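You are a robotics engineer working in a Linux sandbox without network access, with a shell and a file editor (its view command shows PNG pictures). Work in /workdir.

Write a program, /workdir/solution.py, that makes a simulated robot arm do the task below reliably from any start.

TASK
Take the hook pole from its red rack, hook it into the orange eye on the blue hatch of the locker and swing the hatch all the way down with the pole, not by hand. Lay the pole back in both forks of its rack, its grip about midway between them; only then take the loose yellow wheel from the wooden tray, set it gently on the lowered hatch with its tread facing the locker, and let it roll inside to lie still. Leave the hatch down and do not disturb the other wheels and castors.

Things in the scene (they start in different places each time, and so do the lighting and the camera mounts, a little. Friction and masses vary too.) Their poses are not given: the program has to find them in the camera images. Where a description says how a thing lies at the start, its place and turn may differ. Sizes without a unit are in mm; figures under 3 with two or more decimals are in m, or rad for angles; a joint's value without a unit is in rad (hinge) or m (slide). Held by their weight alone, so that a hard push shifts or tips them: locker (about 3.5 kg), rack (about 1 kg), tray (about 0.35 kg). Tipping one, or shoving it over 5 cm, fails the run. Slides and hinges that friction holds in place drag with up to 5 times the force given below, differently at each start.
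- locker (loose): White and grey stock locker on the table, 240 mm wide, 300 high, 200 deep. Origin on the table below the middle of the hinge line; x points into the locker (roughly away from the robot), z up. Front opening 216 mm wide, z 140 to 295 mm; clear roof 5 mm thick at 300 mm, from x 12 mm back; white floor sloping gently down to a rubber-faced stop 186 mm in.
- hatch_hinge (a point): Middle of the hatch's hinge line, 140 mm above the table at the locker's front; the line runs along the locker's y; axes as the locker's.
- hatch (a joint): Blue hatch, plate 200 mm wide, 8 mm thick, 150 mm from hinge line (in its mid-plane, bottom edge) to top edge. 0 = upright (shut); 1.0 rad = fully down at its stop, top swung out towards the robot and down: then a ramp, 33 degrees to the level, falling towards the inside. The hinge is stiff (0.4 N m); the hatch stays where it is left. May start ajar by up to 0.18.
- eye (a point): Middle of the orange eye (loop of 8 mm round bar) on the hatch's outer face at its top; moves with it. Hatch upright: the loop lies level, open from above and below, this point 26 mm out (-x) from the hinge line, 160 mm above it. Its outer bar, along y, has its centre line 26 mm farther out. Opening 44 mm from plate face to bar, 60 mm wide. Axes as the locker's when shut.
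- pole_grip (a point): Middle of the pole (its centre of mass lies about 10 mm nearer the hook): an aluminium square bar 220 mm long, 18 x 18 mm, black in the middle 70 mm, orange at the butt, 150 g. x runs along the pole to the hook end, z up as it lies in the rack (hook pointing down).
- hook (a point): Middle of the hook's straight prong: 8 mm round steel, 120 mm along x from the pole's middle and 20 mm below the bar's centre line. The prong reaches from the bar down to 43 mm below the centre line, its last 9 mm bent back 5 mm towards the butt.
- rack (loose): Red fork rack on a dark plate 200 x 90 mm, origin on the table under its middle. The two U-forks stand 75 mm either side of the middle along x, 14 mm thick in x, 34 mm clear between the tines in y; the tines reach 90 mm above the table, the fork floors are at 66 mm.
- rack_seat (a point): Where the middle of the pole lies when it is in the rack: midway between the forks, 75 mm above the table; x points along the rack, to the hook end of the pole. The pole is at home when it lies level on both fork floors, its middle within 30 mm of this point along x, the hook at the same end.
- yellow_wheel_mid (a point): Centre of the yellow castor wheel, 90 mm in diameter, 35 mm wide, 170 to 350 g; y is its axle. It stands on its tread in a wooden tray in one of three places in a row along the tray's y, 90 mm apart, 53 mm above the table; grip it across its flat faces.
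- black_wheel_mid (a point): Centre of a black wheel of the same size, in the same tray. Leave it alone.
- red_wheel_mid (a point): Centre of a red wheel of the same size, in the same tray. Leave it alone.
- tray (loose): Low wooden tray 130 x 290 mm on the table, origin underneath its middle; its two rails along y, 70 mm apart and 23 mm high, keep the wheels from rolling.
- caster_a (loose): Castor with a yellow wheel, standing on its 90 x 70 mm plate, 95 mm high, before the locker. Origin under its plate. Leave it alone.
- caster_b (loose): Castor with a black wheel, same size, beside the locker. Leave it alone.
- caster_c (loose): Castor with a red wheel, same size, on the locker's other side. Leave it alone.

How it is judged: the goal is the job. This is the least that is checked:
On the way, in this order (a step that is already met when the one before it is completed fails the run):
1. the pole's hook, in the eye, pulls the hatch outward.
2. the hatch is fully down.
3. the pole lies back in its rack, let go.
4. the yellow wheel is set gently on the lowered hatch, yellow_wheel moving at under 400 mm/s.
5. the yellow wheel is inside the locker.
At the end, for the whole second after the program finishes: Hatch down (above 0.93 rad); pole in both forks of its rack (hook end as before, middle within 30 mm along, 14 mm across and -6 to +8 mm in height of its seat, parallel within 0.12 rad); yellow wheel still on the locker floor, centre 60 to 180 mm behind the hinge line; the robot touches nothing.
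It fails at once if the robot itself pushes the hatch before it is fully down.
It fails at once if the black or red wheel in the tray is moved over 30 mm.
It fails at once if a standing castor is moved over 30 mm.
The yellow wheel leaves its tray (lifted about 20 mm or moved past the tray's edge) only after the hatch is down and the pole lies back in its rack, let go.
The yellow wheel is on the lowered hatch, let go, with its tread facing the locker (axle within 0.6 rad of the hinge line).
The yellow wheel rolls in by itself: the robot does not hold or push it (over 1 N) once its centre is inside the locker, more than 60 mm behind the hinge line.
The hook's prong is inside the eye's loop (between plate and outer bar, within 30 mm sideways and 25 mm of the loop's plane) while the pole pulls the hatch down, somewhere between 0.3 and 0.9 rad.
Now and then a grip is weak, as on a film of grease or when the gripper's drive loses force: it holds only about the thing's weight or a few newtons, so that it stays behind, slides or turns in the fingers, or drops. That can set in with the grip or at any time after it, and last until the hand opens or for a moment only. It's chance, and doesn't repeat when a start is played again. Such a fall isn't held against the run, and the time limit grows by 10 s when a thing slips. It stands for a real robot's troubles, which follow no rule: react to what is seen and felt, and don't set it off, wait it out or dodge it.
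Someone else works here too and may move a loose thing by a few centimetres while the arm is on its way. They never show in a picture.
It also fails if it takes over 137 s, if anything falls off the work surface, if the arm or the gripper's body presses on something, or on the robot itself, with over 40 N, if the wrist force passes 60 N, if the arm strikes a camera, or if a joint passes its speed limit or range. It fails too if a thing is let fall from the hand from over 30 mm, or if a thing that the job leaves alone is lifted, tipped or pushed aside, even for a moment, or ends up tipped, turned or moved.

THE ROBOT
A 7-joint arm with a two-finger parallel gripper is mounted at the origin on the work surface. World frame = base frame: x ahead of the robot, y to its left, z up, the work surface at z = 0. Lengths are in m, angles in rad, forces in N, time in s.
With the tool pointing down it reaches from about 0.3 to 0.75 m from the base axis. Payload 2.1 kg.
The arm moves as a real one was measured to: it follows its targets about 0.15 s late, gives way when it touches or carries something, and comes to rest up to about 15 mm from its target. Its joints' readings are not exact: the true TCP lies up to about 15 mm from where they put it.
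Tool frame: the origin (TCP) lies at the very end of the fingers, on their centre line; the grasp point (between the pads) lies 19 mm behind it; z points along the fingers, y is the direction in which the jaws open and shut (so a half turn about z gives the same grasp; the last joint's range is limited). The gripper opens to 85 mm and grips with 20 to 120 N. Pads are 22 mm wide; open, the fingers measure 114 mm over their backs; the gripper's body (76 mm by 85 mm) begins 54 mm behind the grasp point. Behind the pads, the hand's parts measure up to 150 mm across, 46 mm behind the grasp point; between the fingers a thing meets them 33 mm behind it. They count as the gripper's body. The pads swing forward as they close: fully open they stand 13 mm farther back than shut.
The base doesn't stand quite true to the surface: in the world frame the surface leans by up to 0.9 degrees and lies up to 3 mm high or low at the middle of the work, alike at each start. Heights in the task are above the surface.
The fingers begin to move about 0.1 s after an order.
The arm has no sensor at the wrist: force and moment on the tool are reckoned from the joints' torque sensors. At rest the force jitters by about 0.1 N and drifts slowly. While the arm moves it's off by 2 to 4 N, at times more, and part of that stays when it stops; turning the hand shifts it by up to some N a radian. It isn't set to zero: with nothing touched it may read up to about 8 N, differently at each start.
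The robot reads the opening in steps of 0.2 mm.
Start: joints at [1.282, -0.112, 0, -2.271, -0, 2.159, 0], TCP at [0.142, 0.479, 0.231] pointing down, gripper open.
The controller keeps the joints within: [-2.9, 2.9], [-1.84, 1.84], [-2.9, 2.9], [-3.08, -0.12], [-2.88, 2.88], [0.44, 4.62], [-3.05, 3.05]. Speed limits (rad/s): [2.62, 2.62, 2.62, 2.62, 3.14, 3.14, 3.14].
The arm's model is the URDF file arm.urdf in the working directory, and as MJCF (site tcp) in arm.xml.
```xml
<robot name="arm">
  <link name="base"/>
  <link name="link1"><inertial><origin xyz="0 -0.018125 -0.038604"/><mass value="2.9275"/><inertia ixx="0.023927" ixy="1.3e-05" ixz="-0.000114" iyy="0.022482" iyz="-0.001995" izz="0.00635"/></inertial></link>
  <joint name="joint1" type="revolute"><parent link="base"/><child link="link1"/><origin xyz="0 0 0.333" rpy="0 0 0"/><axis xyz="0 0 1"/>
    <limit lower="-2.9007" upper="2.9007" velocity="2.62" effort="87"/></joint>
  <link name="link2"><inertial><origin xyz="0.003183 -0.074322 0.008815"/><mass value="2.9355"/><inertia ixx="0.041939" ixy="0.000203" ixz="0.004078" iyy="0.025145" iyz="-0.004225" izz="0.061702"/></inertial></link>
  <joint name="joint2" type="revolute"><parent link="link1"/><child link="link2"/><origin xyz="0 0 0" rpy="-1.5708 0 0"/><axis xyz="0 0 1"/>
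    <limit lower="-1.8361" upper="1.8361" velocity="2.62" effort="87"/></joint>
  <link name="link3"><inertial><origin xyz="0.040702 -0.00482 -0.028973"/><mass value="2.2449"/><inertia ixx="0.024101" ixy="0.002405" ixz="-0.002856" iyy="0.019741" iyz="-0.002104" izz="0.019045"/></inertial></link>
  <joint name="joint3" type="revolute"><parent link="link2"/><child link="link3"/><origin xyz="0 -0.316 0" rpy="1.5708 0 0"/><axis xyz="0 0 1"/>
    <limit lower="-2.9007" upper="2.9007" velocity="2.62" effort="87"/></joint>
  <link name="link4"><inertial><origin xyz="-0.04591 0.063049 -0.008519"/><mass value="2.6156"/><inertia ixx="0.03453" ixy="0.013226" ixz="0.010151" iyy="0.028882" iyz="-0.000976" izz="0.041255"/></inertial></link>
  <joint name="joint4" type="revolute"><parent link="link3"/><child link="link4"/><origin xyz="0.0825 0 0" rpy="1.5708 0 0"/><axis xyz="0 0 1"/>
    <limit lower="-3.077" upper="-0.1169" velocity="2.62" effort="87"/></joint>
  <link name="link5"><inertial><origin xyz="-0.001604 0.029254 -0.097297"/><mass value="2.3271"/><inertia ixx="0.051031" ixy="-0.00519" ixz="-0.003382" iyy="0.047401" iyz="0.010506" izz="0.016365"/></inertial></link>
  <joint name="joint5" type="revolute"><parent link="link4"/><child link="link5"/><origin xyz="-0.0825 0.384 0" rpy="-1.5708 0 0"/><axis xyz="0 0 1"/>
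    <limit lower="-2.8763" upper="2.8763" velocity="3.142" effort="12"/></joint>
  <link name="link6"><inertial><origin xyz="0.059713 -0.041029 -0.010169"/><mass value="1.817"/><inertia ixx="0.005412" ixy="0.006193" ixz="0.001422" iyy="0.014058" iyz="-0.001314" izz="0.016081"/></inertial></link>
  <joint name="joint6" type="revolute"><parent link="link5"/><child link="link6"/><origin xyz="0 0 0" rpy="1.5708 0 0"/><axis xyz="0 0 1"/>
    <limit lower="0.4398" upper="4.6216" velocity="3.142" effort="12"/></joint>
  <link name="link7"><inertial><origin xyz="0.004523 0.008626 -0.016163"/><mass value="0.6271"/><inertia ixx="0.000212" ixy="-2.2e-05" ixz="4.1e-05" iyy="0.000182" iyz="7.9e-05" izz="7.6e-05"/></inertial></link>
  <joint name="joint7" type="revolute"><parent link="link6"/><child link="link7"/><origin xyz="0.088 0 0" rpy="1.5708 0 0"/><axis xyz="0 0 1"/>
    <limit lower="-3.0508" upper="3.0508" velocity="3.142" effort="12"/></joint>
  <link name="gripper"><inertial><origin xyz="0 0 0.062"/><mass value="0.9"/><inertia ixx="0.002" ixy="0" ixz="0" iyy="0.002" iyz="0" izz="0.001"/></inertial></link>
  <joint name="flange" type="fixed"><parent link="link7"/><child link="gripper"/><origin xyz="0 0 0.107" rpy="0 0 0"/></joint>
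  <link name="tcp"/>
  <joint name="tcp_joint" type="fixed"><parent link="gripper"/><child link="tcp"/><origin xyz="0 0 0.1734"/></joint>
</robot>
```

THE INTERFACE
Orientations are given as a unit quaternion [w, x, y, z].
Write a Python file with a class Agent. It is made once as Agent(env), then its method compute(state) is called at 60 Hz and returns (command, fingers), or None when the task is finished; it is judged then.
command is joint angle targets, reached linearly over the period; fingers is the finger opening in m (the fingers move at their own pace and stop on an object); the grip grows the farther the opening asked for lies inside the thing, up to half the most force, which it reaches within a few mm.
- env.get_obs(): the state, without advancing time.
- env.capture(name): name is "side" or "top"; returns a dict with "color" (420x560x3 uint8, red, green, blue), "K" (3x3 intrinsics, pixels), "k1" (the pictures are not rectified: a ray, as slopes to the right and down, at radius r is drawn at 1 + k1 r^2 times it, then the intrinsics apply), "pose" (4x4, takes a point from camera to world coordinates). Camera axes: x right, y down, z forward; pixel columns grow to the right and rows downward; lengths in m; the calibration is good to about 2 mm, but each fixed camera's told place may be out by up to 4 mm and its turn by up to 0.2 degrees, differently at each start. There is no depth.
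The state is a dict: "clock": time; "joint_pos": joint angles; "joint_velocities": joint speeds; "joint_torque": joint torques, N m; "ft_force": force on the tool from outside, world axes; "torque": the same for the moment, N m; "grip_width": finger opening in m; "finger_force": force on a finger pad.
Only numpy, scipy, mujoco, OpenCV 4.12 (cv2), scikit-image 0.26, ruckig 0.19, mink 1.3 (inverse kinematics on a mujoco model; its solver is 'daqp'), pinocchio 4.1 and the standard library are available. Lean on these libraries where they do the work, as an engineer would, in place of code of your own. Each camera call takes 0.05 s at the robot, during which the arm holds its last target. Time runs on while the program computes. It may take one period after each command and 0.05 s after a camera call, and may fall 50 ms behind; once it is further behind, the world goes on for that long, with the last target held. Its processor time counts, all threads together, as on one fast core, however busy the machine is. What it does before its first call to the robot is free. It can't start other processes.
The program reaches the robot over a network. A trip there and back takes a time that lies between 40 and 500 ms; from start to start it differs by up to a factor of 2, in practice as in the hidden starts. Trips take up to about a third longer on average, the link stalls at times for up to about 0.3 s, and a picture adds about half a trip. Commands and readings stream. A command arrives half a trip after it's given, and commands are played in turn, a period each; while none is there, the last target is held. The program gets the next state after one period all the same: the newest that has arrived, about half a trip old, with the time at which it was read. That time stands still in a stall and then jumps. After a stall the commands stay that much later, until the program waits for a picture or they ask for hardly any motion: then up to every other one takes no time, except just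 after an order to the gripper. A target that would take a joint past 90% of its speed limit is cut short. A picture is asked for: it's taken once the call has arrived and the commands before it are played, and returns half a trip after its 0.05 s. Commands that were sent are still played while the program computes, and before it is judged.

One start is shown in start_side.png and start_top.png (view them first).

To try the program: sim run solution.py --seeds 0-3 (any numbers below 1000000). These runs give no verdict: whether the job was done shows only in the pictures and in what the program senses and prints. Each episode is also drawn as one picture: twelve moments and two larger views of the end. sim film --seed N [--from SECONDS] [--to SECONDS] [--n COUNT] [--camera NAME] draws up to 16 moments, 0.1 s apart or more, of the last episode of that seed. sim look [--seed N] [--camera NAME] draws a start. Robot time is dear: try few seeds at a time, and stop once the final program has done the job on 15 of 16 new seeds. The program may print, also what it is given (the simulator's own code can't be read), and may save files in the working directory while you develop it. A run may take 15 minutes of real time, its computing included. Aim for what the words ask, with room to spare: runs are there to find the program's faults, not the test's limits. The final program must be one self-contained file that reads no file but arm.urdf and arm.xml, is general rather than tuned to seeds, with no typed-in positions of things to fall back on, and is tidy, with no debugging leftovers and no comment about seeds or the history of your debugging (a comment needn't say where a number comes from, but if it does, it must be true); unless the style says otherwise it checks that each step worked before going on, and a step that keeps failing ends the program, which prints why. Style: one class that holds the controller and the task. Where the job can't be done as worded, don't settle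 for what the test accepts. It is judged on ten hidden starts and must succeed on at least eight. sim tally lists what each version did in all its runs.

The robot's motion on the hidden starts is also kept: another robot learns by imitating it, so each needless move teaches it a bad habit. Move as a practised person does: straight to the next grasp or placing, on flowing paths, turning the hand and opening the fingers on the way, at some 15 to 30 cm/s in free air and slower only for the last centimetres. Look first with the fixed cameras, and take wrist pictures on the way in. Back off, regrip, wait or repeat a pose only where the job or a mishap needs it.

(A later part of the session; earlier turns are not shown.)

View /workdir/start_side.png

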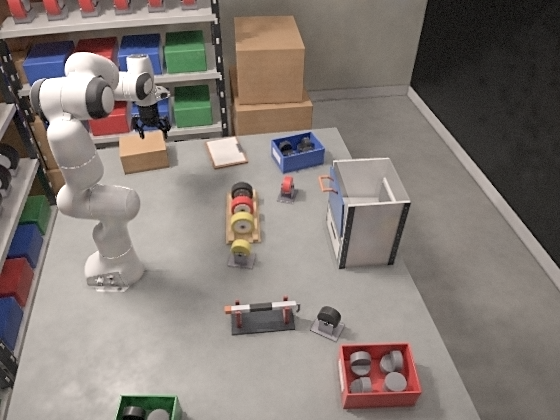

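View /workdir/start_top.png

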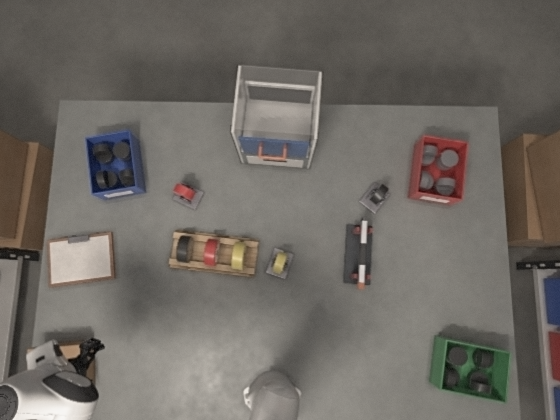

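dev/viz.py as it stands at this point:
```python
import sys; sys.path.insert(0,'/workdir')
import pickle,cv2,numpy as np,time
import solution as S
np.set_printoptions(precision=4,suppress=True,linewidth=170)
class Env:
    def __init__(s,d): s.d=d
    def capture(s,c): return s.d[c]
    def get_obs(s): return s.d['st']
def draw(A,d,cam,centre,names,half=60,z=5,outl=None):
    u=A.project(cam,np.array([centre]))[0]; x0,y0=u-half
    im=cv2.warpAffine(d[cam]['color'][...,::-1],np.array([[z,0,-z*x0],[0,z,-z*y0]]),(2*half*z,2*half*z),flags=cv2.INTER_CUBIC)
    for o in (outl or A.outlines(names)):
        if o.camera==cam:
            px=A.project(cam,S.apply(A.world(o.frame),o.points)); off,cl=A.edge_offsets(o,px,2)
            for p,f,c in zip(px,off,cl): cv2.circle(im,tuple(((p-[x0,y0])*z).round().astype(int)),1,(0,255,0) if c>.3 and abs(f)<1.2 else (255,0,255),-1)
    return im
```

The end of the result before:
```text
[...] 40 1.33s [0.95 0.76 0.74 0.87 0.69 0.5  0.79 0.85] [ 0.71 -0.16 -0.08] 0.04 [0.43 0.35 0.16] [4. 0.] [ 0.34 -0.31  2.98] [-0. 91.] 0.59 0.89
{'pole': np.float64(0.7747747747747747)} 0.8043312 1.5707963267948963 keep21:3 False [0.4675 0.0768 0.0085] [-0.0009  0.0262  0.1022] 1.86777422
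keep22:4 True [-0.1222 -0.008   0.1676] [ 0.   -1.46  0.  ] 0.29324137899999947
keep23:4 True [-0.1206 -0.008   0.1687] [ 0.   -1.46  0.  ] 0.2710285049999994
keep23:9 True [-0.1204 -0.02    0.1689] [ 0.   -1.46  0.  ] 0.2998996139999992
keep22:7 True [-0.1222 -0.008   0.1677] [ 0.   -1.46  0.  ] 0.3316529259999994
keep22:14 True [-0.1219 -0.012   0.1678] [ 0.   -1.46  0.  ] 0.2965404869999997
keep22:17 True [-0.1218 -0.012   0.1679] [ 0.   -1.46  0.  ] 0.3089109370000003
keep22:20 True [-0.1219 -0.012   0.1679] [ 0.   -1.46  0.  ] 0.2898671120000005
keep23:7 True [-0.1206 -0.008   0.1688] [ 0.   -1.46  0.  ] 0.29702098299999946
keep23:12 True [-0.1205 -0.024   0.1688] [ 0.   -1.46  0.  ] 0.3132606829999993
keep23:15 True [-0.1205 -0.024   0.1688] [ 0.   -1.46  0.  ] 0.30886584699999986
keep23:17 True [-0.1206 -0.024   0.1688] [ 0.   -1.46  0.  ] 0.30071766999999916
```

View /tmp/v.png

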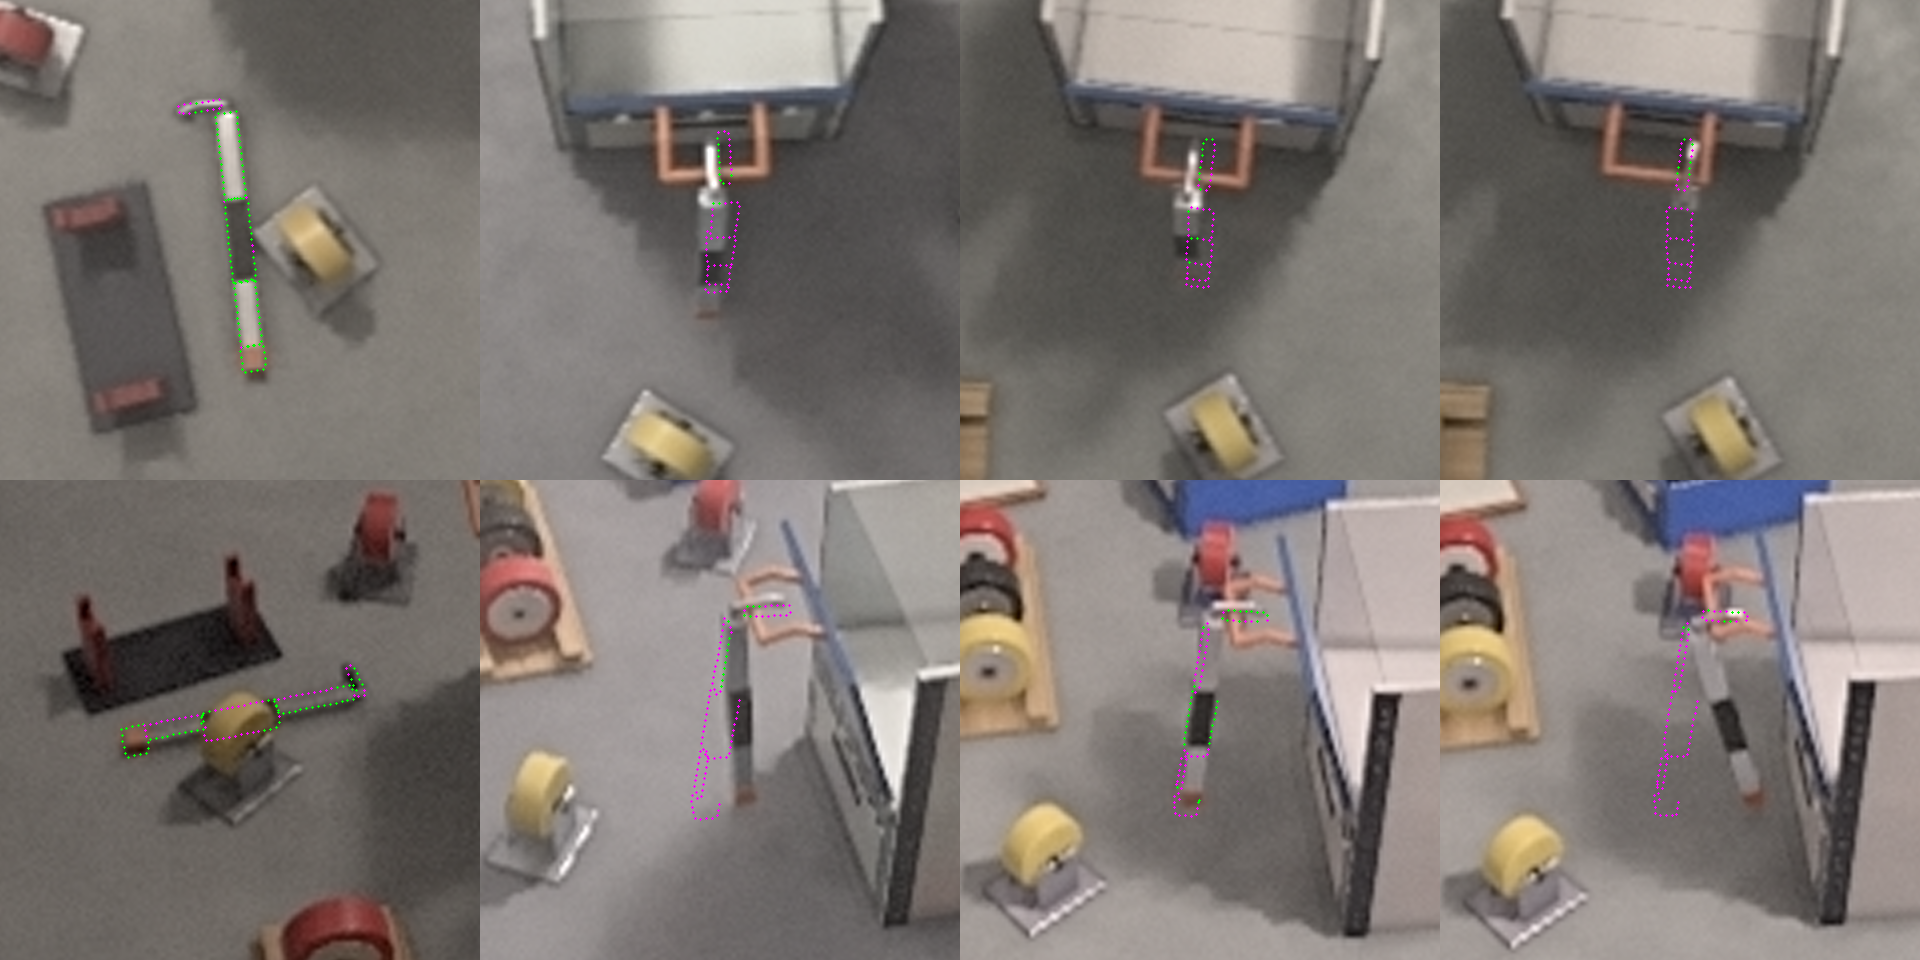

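```bash
cd /workdir; cat > dev/v3.py <<'E'
from viz import *
ims=[]
for a in sys.argv[1:]:
    i,n=a.split(':'); d=pickle.load(open(f'data/d{i}.pkl','rb')); A=S.Agent(Env(d))
    try: list(A.survey())
    except S.Mishap as m: print(m)
    ims.append(np.vstack([draw(A,d,c,S.apply(A.world(n),(.05,0,.2) if n=='locker' else (0,0,0)),A.carried_by(n),half=60,z=4) for c in S.CAMERAS]))
    if n=='tray':
        P=S.apply(A.world('wheel'),[(x,0,.04) for x in(-.02,-.01,0,.01,.02)])
        for c in S.CAMERAS:
            u=A.project(c,P).round().astype(int); L=np.log(A.pictures[c].rgb[u[:,1],u[:,0]]+.08); print(i,c,np.degrees(np.arctan2(L[:,1]-L[:,2],L[:,0]-L[:,1])).round(),np.hypot(L[:,1]-L[:,2],L[:,0]-L[:,1]).round(2))
cv2.imwrite('/tmp/v.png',np.hstack(ims[:4]))
E
python dev/v3.py 24:locker 35:tray 9:tray 13:locker 33:tray 21:tray 0:tray
```

View /tmp/v.png

```text
35 top [67. 67. 66. 67. 68.] [0.38 0.37 0.37 0.38 0.39]
35 side [70. 69. 66. 68. 68.] [0.4  0.37 0.28 0.21 0.33]
9 top [72. 71. 71. 71. 71.] [0.4  0.38 0.33 0.31 0.39]
9 side [70. 72. 77. 86. 72.] [0.31 0.3  0.25 0.22 0.28]
33 top [70. 71. 70. 71. 72.] [0.34 0.33 0.31 0.35 0.37]
33 side [75. 74. 72. 74. 74.] [0.42 0.37 0.28 0.2  0.35]
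21 top [86. 87. 86. 85. 84.] [0.41 0.36 0.4  0.39 0.43]
21 side [87. 87. 86. 86. 85.] [0.42 0.41 0.43 0.43 0.38]
0 top [92. 92. 90. 88. 86.] [0.31 0.32 0.39 0.42 0.42]
0 side [88. 88. 88. 88. 88.] [0.32 0.35 0.36 0.36 0.34]
```

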